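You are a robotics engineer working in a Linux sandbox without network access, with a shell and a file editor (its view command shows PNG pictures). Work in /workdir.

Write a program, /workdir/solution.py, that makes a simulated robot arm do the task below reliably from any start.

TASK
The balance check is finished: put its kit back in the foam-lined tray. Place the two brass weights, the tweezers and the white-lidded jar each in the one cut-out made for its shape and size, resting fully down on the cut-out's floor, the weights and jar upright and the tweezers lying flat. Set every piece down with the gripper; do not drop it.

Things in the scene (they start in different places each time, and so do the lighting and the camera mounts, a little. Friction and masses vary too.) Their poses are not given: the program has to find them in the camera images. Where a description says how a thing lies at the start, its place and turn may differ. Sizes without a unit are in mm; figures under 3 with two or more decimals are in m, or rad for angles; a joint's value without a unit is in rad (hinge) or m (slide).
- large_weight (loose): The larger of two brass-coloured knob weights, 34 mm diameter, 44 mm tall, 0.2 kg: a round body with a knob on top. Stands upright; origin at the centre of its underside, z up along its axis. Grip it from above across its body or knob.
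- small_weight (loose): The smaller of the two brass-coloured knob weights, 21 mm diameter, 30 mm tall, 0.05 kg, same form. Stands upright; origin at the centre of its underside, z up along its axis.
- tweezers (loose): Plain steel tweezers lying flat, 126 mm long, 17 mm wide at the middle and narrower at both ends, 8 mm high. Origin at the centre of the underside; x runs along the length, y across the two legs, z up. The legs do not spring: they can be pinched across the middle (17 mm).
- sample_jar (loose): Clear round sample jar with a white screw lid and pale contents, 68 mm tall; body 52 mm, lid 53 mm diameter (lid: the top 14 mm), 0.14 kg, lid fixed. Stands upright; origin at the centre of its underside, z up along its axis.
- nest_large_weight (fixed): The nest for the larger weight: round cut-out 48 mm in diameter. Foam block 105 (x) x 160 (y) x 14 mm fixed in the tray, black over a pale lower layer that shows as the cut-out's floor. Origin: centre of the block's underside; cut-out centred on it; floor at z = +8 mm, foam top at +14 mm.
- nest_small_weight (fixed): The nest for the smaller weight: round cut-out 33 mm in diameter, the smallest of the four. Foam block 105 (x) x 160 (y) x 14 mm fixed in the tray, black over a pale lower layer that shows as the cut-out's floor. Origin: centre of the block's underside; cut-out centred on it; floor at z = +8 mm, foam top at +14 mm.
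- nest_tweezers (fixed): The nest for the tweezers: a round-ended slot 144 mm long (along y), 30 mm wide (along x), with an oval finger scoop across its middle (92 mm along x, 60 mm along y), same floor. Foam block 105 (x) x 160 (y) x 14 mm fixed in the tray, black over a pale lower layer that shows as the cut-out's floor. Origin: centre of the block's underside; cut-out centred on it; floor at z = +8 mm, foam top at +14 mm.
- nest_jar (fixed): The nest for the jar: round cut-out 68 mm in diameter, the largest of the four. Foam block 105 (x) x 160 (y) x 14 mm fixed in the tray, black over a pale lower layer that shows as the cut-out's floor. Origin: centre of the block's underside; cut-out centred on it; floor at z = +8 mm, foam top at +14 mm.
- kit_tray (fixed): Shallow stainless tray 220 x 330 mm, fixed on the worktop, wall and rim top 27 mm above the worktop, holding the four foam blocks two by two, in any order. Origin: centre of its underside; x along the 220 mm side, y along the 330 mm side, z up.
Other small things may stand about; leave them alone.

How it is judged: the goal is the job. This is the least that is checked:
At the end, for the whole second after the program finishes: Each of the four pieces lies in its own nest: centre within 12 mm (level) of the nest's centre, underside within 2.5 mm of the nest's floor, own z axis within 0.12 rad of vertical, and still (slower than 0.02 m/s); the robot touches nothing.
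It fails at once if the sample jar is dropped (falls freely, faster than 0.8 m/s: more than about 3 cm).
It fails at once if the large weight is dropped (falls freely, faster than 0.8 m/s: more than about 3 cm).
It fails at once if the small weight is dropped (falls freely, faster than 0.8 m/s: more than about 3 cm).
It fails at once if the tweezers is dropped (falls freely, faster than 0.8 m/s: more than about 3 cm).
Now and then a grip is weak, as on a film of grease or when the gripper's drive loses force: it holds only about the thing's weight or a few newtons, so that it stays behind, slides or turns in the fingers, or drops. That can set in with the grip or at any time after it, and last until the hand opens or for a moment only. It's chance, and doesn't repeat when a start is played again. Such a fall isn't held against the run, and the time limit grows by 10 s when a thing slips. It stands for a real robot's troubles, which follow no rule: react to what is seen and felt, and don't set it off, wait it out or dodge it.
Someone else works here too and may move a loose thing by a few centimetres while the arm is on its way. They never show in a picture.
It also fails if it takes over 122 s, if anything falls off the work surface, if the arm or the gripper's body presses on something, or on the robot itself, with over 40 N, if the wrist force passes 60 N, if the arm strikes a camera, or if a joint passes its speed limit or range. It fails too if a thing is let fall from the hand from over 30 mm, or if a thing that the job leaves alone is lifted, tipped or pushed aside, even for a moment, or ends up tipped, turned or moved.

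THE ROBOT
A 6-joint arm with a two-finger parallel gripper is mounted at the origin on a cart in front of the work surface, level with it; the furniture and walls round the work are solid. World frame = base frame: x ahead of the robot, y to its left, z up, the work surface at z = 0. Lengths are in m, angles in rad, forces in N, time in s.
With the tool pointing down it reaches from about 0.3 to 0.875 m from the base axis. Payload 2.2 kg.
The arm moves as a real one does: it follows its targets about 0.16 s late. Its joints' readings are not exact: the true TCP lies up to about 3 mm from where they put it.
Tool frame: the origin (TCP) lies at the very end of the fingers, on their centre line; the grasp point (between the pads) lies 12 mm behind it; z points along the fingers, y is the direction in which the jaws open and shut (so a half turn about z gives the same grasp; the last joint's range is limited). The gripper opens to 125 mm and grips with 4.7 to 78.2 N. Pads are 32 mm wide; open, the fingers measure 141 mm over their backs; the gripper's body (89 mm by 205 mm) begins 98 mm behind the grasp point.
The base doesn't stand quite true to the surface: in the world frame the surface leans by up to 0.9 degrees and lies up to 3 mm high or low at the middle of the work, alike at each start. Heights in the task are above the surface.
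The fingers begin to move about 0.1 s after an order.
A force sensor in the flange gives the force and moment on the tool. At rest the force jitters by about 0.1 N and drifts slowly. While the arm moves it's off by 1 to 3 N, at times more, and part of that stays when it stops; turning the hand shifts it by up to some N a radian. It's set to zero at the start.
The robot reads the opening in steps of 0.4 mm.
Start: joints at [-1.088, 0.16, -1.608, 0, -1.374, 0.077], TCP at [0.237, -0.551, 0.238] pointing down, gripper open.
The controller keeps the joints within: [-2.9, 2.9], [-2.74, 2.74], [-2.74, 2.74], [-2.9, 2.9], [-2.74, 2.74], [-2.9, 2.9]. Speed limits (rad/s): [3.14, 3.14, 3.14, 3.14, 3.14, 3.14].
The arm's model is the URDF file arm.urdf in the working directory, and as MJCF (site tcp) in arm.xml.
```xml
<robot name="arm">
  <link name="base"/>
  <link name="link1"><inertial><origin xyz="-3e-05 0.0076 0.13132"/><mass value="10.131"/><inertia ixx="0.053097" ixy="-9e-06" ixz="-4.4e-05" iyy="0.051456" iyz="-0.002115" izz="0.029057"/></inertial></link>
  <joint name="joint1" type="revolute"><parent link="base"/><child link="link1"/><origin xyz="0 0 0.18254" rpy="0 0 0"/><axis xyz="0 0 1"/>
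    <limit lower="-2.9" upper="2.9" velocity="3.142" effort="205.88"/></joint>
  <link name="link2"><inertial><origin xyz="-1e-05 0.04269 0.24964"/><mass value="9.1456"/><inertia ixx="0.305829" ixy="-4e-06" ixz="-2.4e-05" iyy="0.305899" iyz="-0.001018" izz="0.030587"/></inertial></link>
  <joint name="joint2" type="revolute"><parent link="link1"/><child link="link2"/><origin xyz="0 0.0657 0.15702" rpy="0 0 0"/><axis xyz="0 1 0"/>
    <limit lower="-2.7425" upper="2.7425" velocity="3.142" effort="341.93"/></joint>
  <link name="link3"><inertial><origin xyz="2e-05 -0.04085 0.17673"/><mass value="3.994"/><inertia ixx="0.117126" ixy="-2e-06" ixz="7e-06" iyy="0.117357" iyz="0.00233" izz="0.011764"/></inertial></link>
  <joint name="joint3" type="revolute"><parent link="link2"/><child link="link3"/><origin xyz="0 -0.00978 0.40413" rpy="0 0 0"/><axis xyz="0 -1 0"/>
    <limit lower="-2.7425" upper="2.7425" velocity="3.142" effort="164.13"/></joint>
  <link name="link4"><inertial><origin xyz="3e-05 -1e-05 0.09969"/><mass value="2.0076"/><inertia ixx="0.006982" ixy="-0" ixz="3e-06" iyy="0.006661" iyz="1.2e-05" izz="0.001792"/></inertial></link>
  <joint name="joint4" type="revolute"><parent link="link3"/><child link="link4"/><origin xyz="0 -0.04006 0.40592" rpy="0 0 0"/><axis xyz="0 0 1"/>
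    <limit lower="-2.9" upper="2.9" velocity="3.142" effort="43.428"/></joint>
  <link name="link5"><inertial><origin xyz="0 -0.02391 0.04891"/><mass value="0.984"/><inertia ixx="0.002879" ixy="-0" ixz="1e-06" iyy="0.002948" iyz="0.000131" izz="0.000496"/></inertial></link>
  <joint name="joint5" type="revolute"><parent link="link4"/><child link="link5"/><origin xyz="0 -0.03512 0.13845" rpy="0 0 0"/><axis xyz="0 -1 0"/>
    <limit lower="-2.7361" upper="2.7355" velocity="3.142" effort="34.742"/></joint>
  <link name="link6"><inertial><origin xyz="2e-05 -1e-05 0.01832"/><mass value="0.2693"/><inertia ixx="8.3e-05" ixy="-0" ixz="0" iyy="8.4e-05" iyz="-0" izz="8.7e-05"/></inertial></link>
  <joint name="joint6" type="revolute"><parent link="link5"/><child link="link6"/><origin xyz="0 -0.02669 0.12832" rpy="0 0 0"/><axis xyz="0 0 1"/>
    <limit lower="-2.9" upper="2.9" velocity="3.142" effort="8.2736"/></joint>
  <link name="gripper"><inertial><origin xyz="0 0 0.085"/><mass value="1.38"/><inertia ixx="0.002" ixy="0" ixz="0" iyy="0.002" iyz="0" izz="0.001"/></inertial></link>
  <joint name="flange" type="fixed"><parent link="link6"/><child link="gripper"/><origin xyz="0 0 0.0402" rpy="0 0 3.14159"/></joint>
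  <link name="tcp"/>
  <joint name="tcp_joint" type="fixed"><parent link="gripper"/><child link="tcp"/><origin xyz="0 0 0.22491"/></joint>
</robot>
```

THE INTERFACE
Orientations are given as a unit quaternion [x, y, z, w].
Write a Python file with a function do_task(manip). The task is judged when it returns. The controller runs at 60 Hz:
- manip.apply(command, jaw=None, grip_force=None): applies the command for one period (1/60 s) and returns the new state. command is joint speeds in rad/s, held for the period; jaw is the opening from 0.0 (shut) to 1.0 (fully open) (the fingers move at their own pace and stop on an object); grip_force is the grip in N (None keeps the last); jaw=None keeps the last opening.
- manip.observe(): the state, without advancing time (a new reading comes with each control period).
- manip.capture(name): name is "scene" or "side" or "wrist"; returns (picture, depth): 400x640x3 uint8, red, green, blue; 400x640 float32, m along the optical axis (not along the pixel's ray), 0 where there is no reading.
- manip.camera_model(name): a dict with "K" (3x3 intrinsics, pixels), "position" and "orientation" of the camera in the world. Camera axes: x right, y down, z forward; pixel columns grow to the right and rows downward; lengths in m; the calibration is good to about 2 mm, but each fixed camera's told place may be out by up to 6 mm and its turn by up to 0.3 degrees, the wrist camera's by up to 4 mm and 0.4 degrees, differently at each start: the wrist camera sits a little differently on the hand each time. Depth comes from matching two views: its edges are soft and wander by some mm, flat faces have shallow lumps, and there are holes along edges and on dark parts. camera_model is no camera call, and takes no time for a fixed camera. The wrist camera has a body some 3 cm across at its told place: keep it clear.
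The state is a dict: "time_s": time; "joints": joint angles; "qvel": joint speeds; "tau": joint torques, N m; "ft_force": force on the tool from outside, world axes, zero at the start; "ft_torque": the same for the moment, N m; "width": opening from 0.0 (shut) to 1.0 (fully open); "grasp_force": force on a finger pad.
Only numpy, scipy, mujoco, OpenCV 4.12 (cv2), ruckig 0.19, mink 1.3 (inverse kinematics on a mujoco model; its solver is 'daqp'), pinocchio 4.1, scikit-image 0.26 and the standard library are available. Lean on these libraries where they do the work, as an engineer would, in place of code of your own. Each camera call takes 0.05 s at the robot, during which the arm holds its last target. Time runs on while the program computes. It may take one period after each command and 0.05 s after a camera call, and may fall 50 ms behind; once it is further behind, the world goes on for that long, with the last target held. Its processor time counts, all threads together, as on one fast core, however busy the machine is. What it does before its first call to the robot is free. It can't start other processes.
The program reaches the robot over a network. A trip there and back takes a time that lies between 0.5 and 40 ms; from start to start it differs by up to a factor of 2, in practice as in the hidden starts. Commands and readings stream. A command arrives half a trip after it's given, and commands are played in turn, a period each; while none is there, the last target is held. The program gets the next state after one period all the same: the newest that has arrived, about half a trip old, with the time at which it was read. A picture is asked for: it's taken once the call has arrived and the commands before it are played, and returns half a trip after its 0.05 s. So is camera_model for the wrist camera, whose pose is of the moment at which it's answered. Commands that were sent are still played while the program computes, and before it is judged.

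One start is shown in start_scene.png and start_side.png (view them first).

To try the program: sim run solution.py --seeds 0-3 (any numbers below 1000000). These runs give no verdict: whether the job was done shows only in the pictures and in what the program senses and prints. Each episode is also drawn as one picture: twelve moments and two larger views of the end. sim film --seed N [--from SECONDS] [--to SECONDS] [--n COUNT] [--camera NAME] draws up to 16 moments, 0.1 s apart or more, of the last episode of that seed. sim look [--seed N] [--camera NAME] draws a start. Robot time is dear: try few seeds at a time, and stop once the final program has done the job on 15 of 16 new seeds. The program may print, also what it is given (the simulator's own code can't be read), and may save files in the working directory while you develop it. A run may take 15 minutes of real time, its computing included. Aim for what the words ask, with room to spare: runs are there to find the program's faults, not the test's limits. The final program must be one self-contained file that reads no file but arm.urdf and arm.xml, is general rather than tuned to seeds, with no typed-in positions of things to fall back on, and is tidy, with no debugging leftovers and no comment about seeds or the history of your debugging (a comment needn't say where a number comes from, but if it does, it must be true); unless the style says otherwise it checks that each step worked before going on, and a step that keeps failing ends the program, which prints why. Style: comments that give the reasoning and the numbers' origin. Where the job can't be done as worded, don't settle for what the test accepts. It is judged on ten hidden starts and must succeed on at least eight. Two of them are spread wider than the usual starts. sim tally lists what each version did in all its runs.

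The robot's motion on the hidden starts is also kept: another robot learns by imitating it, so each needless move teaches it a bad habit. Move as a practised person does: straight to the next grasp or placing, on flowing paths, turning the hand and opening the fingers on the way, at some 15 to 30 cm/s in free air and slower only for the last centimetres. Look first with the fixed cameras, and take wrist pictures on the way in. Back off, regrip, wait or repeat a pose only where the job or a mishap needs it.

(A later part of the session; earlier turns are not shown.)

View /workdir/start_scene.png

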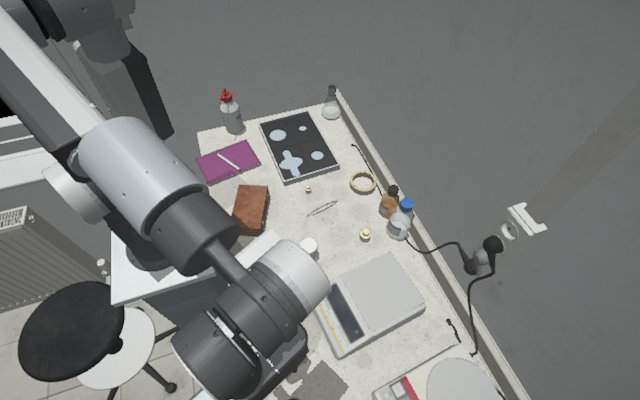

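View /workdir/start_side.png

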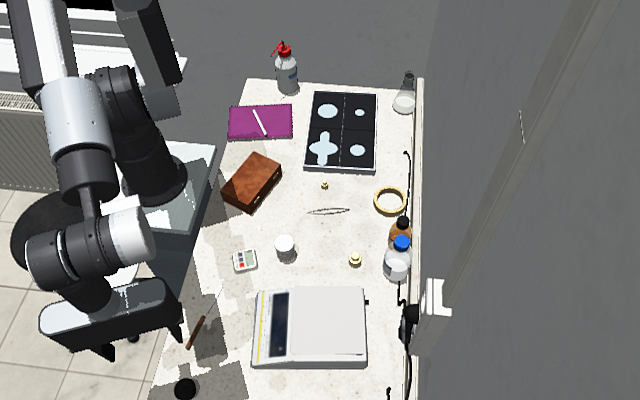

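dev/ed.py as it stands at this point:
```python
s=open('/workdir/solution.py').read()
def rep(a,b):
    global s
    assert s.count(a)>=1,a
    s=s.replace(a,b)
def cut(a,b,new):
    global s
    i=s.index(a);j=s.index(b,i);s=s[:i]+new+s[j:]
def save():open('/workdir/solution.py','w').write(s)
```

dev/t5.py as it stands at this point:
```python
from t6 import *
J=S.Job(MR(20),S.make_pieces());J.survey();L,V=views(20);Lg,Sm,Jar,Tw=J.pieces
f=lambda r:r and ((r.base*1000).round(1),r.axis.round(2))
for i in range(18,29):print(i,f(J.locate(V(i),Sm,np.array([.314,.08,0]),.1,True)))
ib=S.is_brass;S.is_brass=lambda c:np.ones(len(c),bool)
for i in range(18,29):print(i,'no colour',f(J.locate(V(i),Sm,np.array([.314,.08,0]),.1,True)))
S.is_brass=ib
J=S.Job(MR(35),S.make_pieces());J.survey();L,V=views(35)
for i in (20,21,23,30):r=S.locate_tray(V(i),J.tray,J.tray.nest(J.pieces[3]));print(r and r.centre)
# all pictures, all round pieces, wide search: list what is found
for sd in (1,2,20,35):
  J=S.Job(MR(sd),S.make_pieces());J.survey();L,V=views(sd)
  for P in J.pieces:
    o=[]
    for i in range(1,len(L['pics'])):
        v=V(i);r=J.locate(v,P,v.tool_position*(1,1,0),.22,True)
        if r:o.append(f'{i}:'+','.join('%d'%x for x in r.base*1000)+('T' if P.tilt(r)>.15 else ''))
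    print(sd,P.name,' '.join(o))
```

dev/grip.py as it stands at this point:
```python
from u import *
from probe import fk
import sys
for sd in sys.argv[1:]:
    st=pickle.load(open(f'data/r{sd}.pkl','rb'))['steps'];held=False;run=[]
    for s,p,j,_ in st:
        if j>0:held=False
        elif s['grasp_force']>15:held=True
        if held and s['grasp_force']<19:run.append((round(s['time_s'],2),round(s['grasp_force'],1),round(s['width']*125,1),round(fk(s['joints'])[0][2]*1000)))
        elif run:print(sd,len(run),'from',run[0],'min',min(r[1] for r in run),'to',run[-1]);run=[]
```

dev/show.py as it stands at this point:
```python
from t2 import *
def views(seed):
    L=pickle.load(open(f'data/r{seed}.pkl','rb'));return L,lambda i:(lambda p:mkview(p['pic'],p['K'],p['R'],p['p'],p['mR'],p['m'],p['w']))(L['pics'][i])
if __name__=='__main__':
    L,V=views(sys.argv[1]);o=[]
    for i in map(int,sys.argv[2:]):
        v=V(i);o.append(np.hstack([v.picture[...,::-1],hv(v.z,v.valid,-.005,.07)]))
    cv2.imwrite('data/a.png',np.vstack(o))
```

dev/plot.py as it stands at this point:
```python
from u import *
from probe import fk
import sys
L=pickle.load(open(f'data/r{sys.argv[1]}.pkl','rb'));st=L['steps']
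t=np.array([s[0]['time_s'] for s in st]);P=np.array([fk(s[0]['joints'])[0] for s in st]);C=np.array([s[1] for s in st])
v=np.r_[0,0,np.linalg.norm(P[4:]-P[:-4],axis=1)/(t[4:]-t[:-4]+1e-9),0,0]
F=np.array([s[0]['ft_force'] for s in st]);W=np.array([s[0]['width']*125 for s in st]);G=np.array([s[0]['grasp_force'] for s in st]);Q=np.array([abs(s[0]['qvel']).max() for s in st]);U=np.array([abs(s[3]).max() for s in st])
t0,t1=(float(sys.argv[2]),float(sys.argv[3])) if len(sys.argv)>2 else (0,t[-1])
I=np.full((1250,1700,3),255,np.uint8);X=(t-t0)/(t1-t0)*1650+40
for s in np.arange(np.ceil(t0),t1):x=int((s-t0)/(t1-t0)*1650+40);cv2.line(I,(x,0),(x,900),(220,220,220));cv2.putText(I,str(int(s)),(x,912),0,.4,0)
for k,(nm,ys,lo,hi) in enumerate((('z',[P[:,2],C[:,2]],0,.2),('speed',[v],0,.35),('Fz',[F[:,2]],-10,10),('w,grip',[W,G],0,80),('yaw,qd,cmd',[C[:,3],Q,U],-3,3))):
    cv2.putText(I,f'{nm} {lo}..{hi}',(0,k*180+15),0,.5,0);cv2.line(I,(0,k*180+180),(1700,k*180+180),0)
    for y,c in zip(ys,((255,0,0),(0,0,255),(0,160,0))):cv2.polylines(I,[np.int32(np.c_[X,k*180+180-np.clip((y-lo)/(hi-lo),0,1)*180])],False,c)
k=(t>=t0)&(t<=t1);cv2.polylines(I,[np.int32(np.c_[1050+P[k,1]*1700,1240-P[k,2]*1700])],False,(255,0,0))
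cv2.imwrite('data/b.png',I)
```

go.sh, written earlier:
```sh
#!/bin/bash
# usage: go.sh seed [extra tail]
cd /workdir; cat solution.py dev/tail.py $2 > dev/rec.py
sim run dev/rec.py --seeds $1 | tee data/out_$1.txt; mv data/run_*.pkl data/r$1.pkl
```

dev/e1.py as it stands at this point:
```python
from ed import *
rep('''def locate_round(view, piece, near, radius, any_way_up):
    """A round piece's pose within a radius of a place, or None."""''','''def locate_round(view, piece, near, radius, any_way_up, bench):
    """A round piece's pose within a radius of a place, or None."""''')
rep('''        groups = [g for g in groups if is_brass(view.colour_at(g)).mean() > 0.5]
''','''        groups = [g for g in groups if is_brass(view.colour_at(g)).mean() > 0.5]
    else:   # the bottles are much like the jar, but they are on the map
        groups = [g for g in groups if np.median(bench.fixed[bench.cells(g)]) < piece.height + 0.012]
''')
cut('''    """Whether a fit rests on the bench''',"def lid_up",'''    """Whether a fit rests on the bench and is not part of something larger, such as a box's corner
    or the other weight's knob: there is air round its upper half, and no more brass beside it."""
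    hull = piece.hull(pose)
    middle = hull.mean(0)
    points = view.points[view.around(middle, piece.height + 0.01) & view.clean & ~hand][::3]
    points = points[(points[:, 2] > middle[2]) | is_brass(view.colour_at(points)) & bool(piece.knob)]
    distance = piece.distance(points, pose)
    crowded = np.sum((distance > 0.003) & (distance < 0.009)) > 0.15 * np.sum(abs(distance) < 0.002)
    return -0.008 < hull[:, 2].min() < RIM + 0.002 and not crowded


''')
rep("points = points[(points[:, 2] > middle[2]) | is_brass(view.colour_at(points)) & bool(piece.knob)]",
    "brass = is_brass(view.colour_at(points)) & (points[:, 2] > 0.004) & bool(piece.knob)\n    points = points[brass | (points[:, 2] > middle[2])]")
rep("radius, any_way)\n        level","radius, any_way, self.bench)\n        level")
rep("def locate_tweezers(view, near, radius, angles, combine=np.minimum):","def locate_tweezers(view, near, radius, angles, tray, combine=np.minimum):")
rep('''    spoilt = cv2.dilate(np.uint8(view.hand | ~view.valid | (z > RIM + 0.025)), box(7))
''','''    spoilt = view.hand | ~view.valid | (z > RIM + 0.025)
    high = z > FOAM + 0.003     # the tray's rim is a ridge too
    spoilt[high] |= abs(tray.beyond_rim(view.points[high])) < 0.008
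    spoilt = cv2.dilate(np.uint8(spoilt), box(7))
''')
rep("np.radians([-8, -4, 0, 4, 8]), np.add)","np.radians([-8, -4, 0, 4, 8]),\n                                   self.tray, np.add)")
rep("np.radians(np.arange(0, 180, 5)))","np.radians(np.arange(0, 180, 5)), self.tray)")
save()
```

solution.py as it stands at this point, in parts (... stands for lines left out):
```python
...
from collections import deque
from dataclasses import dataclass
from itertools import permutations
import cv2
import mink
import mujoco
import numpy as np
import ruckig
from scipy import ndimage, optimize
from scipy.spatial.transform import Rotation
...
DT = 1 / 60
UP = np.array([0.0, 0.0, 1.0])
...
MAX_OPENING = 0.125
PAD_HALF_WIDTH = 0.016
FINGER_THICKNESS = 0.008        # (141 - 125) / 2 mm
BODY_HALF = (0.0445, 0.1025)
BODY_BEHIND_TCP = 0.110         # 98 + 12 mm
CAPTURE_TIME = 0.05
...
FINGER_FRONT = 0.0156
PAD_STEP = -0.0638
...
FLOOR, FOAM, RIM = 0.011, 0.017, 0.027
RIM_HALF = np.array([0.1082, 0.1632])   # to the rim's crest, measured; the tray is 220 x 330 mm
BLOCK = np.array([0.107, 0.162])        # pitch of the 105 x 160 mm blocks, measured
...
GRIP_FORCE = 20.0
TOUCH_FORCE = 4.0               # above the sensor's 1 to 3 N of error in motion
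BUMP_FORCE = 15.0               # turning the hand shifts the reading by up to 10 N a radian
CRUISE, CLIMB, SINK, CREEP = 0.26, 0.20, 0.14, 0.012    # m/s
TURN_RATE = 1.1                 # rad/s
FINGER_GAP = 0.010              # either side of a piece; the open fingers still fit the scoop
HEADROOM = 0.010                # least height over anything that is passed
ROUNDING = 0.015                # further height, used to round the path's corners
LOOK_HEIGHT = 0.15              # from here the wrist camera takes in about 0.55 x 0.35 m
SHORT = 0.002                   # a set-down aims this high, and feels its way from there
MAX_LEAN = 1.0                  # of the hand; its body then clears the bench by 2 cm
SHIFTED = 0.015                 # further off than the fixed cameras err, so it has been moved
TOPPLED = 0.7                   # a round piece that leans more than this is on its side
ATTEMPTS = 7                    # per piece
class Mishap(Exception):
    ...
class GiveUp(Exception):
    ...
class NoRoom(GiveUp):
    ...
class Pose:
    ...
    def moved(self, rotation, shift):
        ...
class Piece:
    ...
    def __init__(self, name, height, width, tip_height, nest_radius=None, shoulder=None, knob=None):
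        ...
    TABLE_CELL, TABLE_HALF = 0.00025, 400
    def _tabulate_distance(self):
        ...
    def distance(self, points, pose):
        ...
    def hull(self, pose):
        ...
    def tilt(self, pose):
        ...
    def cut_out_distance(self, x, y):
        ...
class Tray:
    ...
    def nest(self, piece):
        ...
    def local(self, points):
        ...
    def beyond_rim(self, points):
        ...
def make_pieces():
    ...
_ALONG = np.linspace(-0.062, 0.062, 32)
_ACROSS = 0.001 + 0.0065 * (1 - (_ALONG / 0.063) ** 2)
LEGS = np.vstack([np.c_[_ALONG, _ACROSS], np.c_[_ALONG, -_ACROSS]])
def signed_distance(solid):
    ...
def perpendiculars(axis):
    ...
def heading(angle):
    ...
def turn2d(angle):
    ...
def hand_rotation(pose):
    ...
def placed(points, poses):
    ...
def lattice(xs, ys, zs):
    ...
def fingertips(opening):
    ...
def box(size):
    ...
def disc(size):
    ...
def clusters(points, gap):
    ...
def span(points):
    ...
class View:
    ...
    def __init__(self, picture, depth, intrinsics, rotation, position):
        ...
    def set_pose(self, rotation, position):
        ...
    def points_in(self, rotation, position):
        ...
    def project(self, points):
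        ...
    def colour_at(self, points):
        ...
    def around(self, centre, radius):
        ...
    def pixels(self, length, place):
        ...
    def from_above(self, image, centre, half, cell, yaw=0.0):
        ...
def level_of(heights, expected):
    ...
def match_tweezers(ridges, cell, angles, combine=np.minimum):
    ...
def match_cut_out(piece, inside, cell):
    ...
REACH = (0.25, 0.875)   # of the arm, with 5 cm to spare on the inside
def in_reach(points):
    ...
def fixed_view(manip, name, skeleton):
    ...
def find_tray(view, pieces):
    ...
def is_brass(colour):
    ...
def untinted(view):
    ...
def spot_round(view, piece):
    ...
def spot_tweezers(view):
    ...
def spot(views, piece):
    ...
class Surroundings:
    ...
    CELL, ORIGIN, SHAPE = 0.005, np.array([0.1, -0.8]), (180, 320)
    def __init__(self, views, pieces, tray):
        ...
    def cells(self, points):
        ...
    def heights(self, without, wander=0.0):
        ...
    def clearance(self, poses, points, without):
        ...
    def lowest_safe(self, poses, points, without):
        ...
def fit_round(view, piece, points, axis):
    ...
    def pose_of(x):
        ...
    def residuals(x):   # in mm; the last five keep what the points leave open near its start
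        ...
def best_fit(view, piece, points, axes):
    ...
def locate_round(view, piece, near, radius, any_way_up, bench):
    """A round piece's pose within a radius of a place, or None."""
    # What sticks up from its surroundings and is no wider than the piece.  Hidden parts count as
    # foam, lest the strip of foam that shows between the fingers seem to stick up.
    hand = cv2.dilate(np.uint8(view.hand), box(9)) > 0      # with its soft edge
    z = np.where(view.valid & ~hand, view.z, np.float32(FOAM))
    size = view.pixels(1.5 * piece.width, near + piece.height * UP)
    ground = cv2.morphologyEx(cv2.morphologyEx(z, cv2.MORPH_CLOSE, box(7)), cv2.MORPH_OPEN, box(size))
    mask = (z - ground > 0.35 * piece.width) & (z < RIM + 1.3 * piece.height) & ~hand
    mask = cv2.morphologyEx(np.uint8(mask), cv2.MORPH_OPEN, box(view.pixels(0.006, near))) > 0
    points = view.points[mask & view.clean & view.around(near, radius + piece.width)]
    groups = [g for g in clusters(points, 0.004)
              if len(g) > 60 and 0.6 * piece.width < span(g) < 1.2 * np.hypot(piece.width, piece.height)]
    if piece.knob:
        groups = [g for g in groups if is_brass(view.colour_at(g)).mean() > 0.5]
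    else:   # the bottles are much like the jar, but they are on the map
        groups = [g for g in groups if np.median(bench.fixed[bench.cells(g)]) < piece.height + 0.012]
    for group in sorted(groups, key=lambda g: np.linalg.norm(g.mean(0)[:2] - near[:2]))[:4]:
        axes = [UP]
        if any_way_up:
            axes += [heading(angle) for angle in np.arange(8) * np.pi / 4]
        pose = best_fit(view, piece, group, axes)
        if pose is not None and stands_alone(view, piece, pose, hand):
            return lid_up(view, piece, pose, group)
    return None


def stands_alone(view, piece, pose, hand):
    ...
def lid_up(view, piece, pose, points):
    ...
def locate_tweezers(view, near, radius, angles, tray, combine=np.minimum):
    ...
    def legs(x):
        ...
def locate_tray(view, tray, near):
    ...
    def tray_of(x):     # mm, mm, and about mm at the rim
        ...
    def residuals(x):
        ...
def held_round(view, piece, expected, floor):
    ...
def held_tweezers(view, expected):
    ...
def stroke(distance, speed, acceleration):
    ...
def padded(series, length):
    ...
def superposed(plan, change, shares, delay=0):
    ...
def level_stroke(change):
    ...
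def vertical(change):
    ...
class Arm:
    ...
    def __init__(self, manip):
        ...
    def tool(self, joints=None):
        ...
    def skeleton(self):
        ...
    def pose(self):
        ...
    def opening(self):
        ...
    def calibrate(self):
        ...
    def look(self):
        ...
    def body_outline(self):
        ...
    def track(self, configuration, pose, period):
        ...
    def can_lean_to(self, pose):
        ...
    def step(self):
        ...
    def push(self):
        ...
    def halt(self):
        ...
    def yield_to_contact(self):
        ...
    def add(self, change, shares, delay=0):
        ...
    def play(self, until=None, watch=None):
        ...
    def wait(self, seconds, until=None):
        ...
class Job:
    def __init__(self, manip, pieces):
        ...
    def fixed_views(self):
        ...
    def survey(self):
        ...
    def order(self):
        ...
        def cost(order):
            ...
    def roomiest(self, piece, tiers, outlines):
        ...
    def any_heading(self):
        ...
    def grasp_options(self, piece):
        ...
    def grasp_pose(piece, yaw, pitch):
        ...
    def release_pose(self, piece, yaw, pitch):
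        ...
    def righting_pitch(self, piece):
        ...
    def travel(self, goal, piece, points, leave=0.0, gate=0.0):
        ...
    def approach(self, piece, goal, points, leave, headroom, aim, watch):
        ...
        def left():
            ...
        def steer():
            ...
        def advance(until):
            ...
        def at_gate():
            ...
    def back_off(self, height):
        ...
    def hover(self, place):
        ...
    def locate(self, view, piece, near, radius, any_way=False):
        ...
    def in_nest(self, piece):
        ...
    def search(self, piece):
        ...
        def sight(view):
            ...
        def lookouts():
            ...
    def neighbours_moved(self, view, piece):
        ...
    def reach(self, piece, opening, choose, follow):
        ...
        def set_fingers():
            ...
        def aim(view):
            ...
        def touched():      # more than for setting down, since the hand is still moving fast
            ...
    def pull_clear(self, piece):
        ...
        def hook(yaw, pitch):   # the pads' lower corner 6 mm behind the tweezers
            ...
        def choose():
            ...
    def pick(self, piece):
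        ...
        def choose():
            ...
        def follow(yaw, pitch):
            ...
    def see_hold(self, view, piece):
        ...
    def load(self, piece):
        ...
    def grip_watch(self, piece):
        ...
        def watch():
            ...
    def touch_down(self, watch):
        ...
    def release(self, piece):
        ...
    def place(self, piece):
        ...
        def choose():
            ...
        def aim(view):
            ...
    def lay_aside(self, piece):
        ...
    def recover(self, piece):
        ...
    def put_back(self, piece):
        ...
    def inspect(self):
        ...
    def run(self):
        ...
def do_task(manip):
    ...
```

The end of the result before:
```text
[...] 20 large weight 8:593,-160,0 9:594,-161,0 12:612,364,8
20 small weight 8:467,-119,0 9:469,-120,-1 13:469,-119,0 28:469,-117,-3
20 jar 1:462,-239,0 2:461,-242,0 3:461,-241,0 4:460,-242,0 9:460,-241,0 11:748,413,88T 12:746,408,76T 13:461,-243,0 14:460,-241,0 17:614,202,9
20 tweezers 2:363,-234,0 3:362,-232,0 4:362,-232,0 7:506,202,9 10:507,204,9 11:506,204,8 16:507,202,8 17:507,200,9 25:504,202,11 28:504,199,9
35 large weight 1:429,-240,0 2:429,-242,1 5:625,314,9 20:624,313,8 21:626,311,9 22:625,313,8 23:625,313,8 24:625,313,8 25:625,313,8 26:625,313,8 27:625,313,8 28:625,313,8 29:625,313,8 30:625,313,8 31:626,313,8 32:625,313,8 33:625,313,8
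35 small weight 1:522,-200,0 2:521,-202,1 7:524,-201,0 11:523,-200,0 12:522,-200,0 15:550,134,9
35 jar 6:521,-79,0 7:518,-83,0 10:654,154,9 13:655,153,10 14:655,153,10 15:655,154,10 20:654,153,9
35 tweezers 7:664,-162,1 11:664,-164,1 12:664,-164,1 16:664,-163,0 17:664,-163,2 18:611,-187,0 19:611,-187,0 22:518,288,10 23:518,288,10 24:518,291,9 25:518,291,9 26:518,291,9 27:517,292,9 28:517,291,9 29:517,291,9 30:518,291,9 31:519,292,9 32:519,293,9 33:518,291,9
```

```bash
cd /workdir; cat > dev/e1.py <<'E'
from ed import *
rep('''        groups = [g for g in groups if np.median(bench.fixed[bench.cells(g)]) < piece.height + 0.012]
''','''        tall = cv2.dilate(bench.fixed, disc(0.03 / bench.CELL)) > piece.height + 0.012
        groups = [g for g in groups if tall[bench.cells(g)].mean() < 0.5]
    for other in bench.pieces:
        if other is not piece and other.round and other.done:
            groups = [g for g in groups if np.median(other.distance(g[::10], other.pose)) > 0.004]
''')
rep("        if pose is not None and stands_alone(view, piece, pose, hand):","""        # At rest it stands or lies, give or take the edge of something that it leans on.
        if (pose is not None and (piece.tilt(pose) < 0.6 or abs(pose.axis[2]) < 0.45)
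                and stands_alone(view, piece, pose, hand)):""")
save()
E
(cd dev; python e1.py); python dev/t5.py | tail -16 | grep jar; for s in 20 35 2; do dev/go.sh $s | grep -v -E "locate_tray|held_|^ +hold"; done; python dev/grip.py 20 35 2
```

```text
1 jar 3:530,-43,-1 6:530,-43,-1 7:530,-42,-1 12:530,-39,0 13:529,-42,0 16:547,142,9 21:546,141,9
2 jar 1:550,-80,0 2:548,-79,0 5:499,324,9 6:501,323,9 23:499,325,8 24:500,323,8 25:501,325,8
20 jar 1:462,-239,0 2:461,-242,0 3:461,-241,0 4:460,-242,0 9:460,-241,0 13:461,-243,0 14:460,-241,0 17:614,202,9
35 jar 6:521,-79,0 7:518,-83,0 10:654,154,9 13:655,153,10 14:655,153,10 15:655,154,10 20:654,153,9
seed 20: ran (30.53 s, 0.77 s of it while the program computed)
  peaks (forces smoothed over 0.04 s; joint_speed as a share of its limit): {'wrist_N': 8.04, 'joint_speed': 0.3}; upsets: ['sample_jar was moved 26 mm at 1.8 s']
  printed:
    0.07 PICK tweezers [ 366.5 -242.     0. ] ax [0.1  0.99 0.  ] nest [506.5 191.6  11. ]
       2.20 #1 locate_tweezers [] None 36ms
       2.20 #1 locate_tweezers [] None 68ms
       2.67 #2 locate_tweezers [] [ 363.7 -235.3    0.5] ax [0.12 0.99 0.  ] 36ms
       3.33 held [-1.3  0.   2.4] ax [-1.  0. -0.] w 16.7 pose [ 0.3637 -0.2353  0.002  -1.6896  0.    ]
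       6.32 contact tcp [505.9 198.8  12.1] cmd 8.8 end 3.8 push [-0.8 -0.2  5.4]
       6.68 #5 locate_tweezers [] [507.1 201.5   9.5] ax [-0.02  1.    0.  ] 32ms
    6.68 PICK large weight [ 596.4 -175.4    0. ] ax [0. 0. 1.] nest [609.7 363.5   9.4]
       8.42 #6 locate_round ['large weight'] [ 594.2 -162.7   -0. ] ax [-0.   -0.01  1.  ] 25ms
       8.82 #7 locate_round ['large weight'] [ 594.5 -161.6   -0.8] ax [-0.01  0.01  1.  ] 28ms
       9.60 held [-0.5  0.  11. ] ax [-0.  0. -1.] w 32.7 pose [ 0.5944 -0.1615  0.0092 -1.9528  0.    ]
       13.10 contact tcp [611.4 362.3  19.1] cmd 15.8 end 11.1 push [-0.8  0.9  5. ]
       13.47 #10 locate_round ['large weight'] [611.7 363.6   8.8] ax [-0.01 -0.01  1.  ] 25ms
    13.47 PICK jar [ 484.5 -266.5    0. ] ax [0. 0. 1.] nest [611.4 202.2   8.7]
       16.32 #11 locate_round ['jar'] [ 4.598e+02 -2.426e+02 -3.000e-01] ax [-0.01  0.01  1.  ] 36ms
       16.83 #12 locate_round ['jar'] [ 460.  -241.4   -0.7] ax [-0.  0.  1.] 44ms
       17.65 held [-1.1  0.  30.9] ax [-0.  0. -1.] w 52.0 pose [ 0.4598 -0.2412  0.0293 -1.3638  0.    ]
       20.93 contact tcp [612.8 200.2  39.3] cmd 36.5 end 31.7 push [-0.5  0.   4. ]
       21.32 #15 locate_round ['jar'] [613.4 201.5   9.3] ax [-0.01 -0.    1.  ] 48ms
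    21.32 PICK small weight [ 472.5 -129.3    0. ] ax [0. 0. 1.] nest [502.8 362.7   9.4]
       23.13 #16 locate_round ['small weight'] [ 469.  -120.9   -1.6] ax [-0.01 -0.01  1.  ] 21ms
       23.52 #17 locate_round ['small weight'] [ 469.2 -119.5   -2. ] ax [-0.02 -0.04  1.  ] 20ms
       24.20 held [-1.2  0.   9.9] ax [ 0.04  0.   -1.  ] w 19.9 pose [ 0.469  -0.1199  0.007  -1.3638  0.    ]
       27.43 contact tcp [502.7 360.5  17. ] cmd 14.1 end 9.1 push [-0.9 -0.3  4.2]
       27.80 #20 locate_round ['small weight'] [503.5 361.9   8.7] ax [-0.03 -0.01  1.  ] 24ms
       29.10 #21 locate_round ['large weight'] [612.4 363.4   9. ] ax [-0.  0.  1.] 32ms
       29.10 #21 locate_round ['small weight'] None 8ms
       29.10 #21 locate_round ['jar'] None 24ms
       29.10 #21 locate_tweezers [] [507.4 200.2   9.2] ax [-0.01  1.    0.  ] 32ms
    All four pieces are in their nests.
seed 20 drawn, picture: /workdir/pics/film_45_20.png
1 run
seed 35: ran (34.49 s, 0.64 s of it while the program computed)
  peaks (forces smoothed over 0.04 s; joint_speed as a share of its limit): {'wrist_N': 11.81, 'joint_speed': 0.48}; upsets: ['sample_jar was moved 22 mm at 2.1 s']
  printed:
    0.07 PICK large weight [ 428.9 -248.1    0. ] ax [0. 0. 1.] nest [620.8 313.4  11. ]
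       2.08 #1 locate_round ['large weight'] [ 430.7 -239.8    0.7] ax [ 0.04 -0.    1.  ] 38ms
       2.45 #2 locate_round ['large weight'] [ 429.4 -242.2    1.4] ax [-0.01  0.02  1.  ] 28ms
       3.25 held [-1.1  0.  11. ] ax [-0.02  0.   -1.  ] w 33.1 pose [ 0.4293 -0.242   0.0114 -1.1655  0.    ]
       7.03 contact tcp [626.2 311.8  21.3] cmd 17.3 end 13.6 push [-1.4 -0.1  4.9]
       7.42 #5 locate_round ['large weight'] [626.4 314.9   9.1] ax [ 0.   -0.01  1.  ] 32ms
    7.42 PICK tweezers [ 660.5 -166.     0. ] ax [-0.1   0.99  0.  ] nest [518.2 295.1   9.4]
       9.69 #6 locate_tweezers [] [ 664.1 -161.     0.8] ax [-0.07  1.    0.  ] 51ms
       10.47 #7 locate_tweezers [] [ 664.2 -163.3    1.2] ax [-0.08  1.    0.  ] 46ms
       14.76 #8 locate_tweezers [] [ 574.1 -174.9    0.7] ax [-0.1  1.   0. ] 32ms
       14.76 #8 locate_round ['small weight'] [ 5.218e+02 -1.999e+02  3.000e-01] ax [-0.   -0.02  1.  ] 23ms
       15.39 held [0.4 0.  2.4] ax [ 1.  0. -0.] w 16.7 pose [ 0.5741 -0.1749  0.0022  1.6682  0.    ]
       18.84 contact tcp [519.1 293.9  11.9] cmd 8.5 end 3.2 push [-0.6 -0.1  5.4]
       19.23 #11 locate_tweezers [] [519.2 294.2   9.5] ax [-0.18  0.98  0.  ] 30ms
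    19.23 PICK jar [511.6 -79.3   0. ] ax [0. 0. 1.] nest [651.6 154.3   8.8]
       20.98 #12 locate_round ['jar'] [ 5.184e+02 -8.590e+01 -1.000e-01] ax [0.   0.02 1.  ] 32ms
       21.36 #13 locate_round ['jar'] [517.8 -85.4  -0.7] ax [0.01 0.01 1.  ] 36ms
       22.21 held [ 0.8  0.  31. ] ax [ 0.  0. -1.] w 52.0 pose [ 0.5179 -0.0851  0.0293  1.7554  0.    ]
       25.18 contact tcp [652.7 156.3  44.3] cmd 40.5 end 35.3 push [-0.1 -0.7  4.1]
       25.56 #23 locate_round ['jar'] [655.3 155.2   9.6] ax [-0.    0.01  1.  ] 40ms
    25.56 PICK small weight [ 5.218e+02 -1.999e+02  3.000e-01] ax [-0.   -0.02  1.  ] nest [546.8 134.9   9.4]
       27.44 #24 locate_round ['small weight'] None 7ms
       27.83 #25 locate_round ['small weight'] [ 521.6 -200.7    1.4] ax [0.02 0.02 1.  ] 31ms
       28.55 held [0.7 0.  9.9] ax [ 0.02  0.   -1.  ] w 19.6 pose [ 0.5218 -0.2005  0.0104  1.7554  0.    ]
       31.28 contact tcp [547.1 135.7  20.7] cmd 17.0 end 12.2 push [-0.3  0.1  6. ]
       31.67 #28 locate_round ['small weight'] [548.2 135.3   9.6] ax [-0.03  0.04  1.  ] 20ms
       33.00 #29 locate_round ['large weight'] [625.8 311.9   8.4] ax [0.01 0.03 1.  ] 28ms
       33.00 #29 locate_round ['small weight'] None 8ms
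       33.00 #29 locate_round ['jar'] [654.5 154.4   9.7] ax [0.01 0.02 1.  ] 32ms
       33.00 #29 locate_tweezers [] [518.7 293.8  10.1] ax [-0.17  0.98  0.  ] 36ms
    All four pieces are in their nests.
seed 35 drawn, picture: /workdir/pics/film_46_35.png
1 run
seed 2: ran (29.07 s, 0.87 s of it while the program computed)
  peaks (forces smoothed over 0.04 s; joint_speed as a share of its limit): {'wrist_N': 9.25, 'joint_speed': 0.49}; upsets: ['sample_jar was moved 19 mm at 3.0 s']
  printed:
    0.07 PICK jar [536.1 -66.7   0. ] ax [0. 0. 1.] nest [501.8 333.3  11. ]
       3.19 #1 locate_round ['jar'] [551.  -80.1  -0.7] ax [-0.    0.01  1.  ] 36ms
       3.19 #1 locate_round ['large weight'] [ 5.096e+02 -1.429e+02  1.000e-01] ax [-0.03 -0.    1.  ] 24ms
       4.03 #2 locate_round ['jar'] [ 5.511e+02 -7.950e+01 -1.000e-01] ax [0.   0.01 1.  ] 37ms
       4.03 #2 locate_round ['large weight'] [ 5.107e+02 -1.422e+02  4.000e-01] ax [-0.02  0.01  1.  ] 32ms
       4.88 held [-0.7  0.  31.1] ax [-0.01  0.   -1.  ] w 52.0 pose [ 0.5511 -0.0791  0.0299 -1.5582  0.    ]
       8.03 contact tcp [499.3 322.5  41.7] cmd 38.6 end 34.2 push [-0.2 -0.2  4.3]
       8.41 #5 locate_round ['jar'] [499.4 324.1   9.1] ax [-0.  0.  1.] 48ms
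    8.41 PICK tweezers [564.5   4.    0. ] ax [-1.    0.07  0.  ] nest [471.2 166.2   9.3]
       10.18 #6 locate_tweezers [] [556.4  -1.4   1.1] ax [-1.    0.07  0.  ] 30ms
       10.58 #7 locate_tweezers [] [ 5.591e+02 -2.900e+00  3.000e-01] ax [-1.    0.08  0.  ] 28ms
       11.25 held [-1.2  0.   2.7] ax [-1.  0. -0.] w 16.7 pose [ 0.5591 -0.0029  0.0018 -0.0836  0.    ]
       13.85 contact tcp [473.5 168.9  12.9] cmd 10.0 end 4.1 push [-0.8 -0.4  4.7]
       14.23 #10 locate_tweezers [] [473.9 165.7  10.2] ax [-0.15 -0.99  0.  ] 38ms
    14.23 PICK large weight [ 5.107e+02 -1.422e+02  4.000e-01] ax [-0.02  0.01  1.  ] nest [577.6 149.    9.5]
       15.68 #11 locate_round ['large weight'] None 8ms
       16.07 #12 locate_round ['large weight'] [ 508.8 -142.7    0. ] ax [0.01 0.01 1.  ] 28ms
       16.87 held [-0.1  0.  11. ] ax [ 0.01  0.   -1.  ] w 33.1 pose [ 0.5089 -0.1426  0.01    0.8206  0.    ]
       19.52 contact tcp [579.1 148.7  20.8] cmd 17.2 end 12.5 push [-0.1  0.   5.4]
       19.90 #15 locate_round ['large weight'] [580.2 149.1  10. ] ax [-0.  0.  1.] 32ms
    19.90 PICK small weight [674.9 -93.6   0. ] ax [0. 0. 1.] nest [604.1 308.9   9.6]
       21.52 #16 locate_round ['small weight'] [ 6.679e+02 -9.610e+01  5.000e-01] ax [0.03 0.02 1.  ] 24ms
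       21.97 #17 locate_round ['small weight'] [ 6.691e+02 -9.620e+01  1.000e-01] ax [-0.    0.02  1.  ] 29ms
       22.70 held [-1.2  0.  10.3] ax [-0.01  0.   -1.  ] w 19.2 pose [ 0.6691 -0.096   0.0091 -0.5538  0.    ]
       25.69 contact tcp [606.4 306.3  19.4] cmd 16.8 end 12.7 push [ 0.2 -0.1  4.3]
       26.07 #20 locate_round ['small weight'] [604.9 307.5   9.6] ax [ 0.03 -0.03  1.  ] 24ms
       27.61 #21 locate_round ['large weight'] [579.8 149.2  10.3] ax [-0.    0.02  1.  ] 19ms
       27.61 #21 locate_round ['small weight'] [605.7 307.2   9.2] ax [ 0.01 -0.05  1.  ] 22ms
       27.61 #21 locate_round ['jar'] [500.  323.5   8.9] ax [-0.01  0.    1.  ] 27ms
       27.61 #21 locate_tweezers [] [473.3 166.9  11. ] ax [-0.14 -0.99  0.  ] 32ms
    All four pieces are in their nests.
seed 2 drawn, picture: /workdir/pics/film_47_2.png
1 run
35 66 from (22.39, 14.9, 52.0, 30) min 4.8 to (23.87, 4.8, 52.3, 89)
2 1 from (16.87, 18.3, 33.1, 11) min 18.3 to (16.87, 18.3, 33.1, 11)
```

View /workdir/pics/film_46_35.png

```bash
cd /workdir; python dev/show.py 20 1 21; python dev/plot.py 35; grep -E "hold " data/out_35.txt
```

View /workdir/data/a.png

View /workdir/data/b.png

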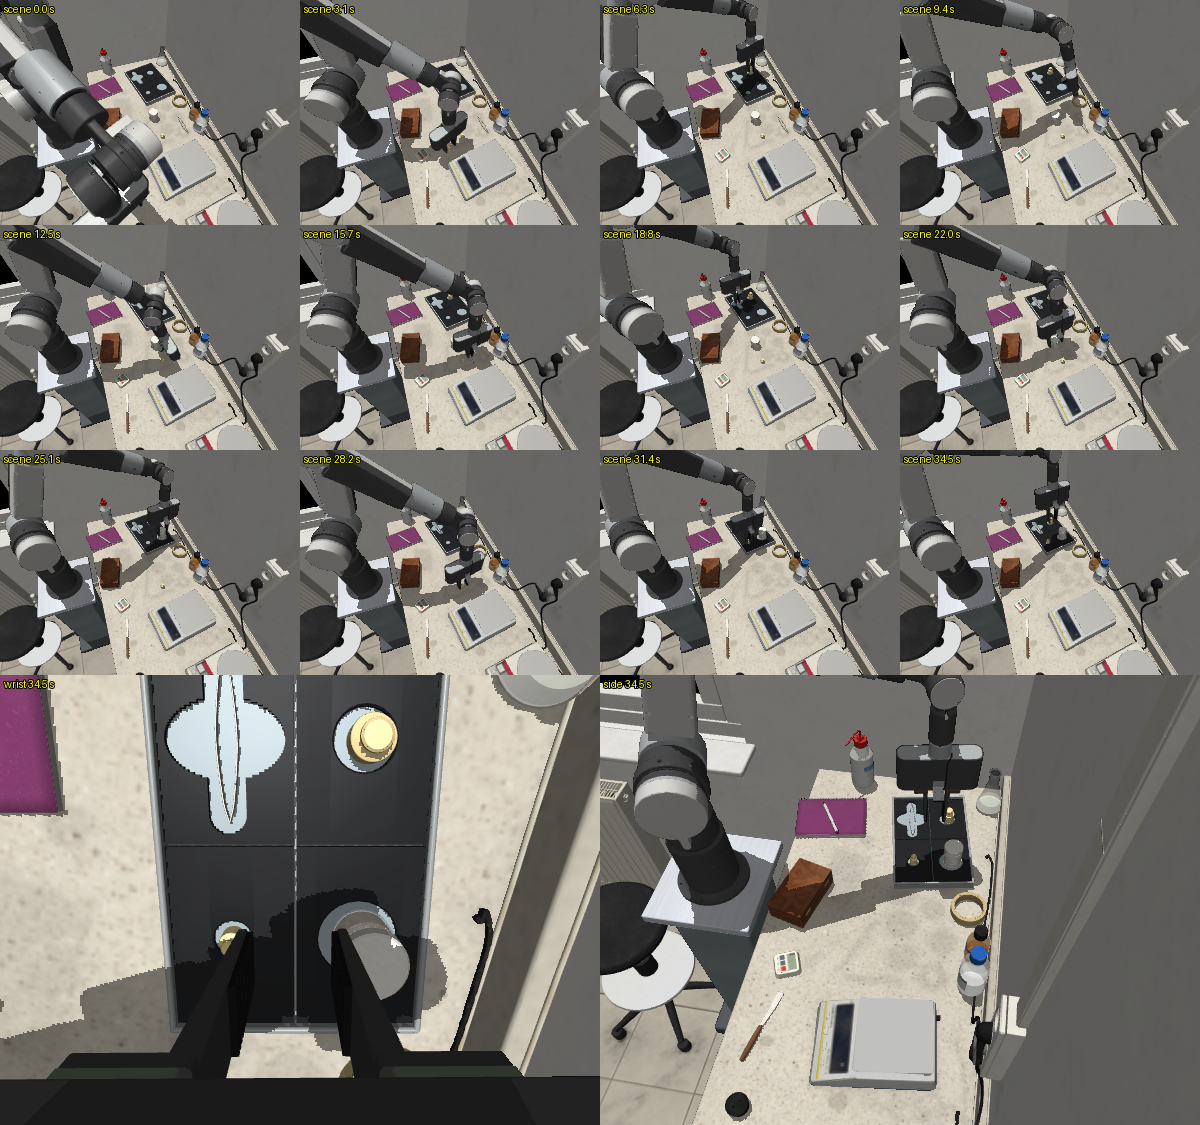

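```text
          hold [-2.9 -0.6 12.3] ax [ 0.    0.01 -1.  ]
          hold [-3.  -0.2 12.2] ax [ 0.01  0.   -1.  ]
          hold [0.4 0.  2.4] ax [ 1. -0. -0.]
          hold [0.4 0.  2.4] ax [ 1.  0. -0.]
          hold [ 0.1 -0.8 33.4] ax [ 0.01  0.   -1.  ]
          hold [ 0.2 -0.8 33.4] ax [ 0.01  0.01 -1.  ]
          hold [-0.4 -0.4 33.4] ax [ 0.02  0.01 -1.  ]
          hold [-1.6 -0.1 33.3] ax [ 0.04  0.01 -1.  ]
          hold [-1.4 -0.2 33.4] ax [ 0.04  0.01 -1.  ]
          hold [-0.4  0.4 33.4] ax [ 0.02  0.   -1.  ]
          hold [-2.9 -0.1 33.8] ax [ 0.06 -0.01 -1.  ]
          hold [-3.   0.6 33.9] ax [ 0.06 -0.01 -1.  ]
          hold [-3.   0.4 33.9] ax [ 0.06 -0.01 -1.  ]
          hold [-1.4  0.9 11. ] ax [ 0.09 -0.03 -1.  ]
          hold [-1.2  0.7 11. ] ax [ 0.07 -0.04 -1.  ]
```

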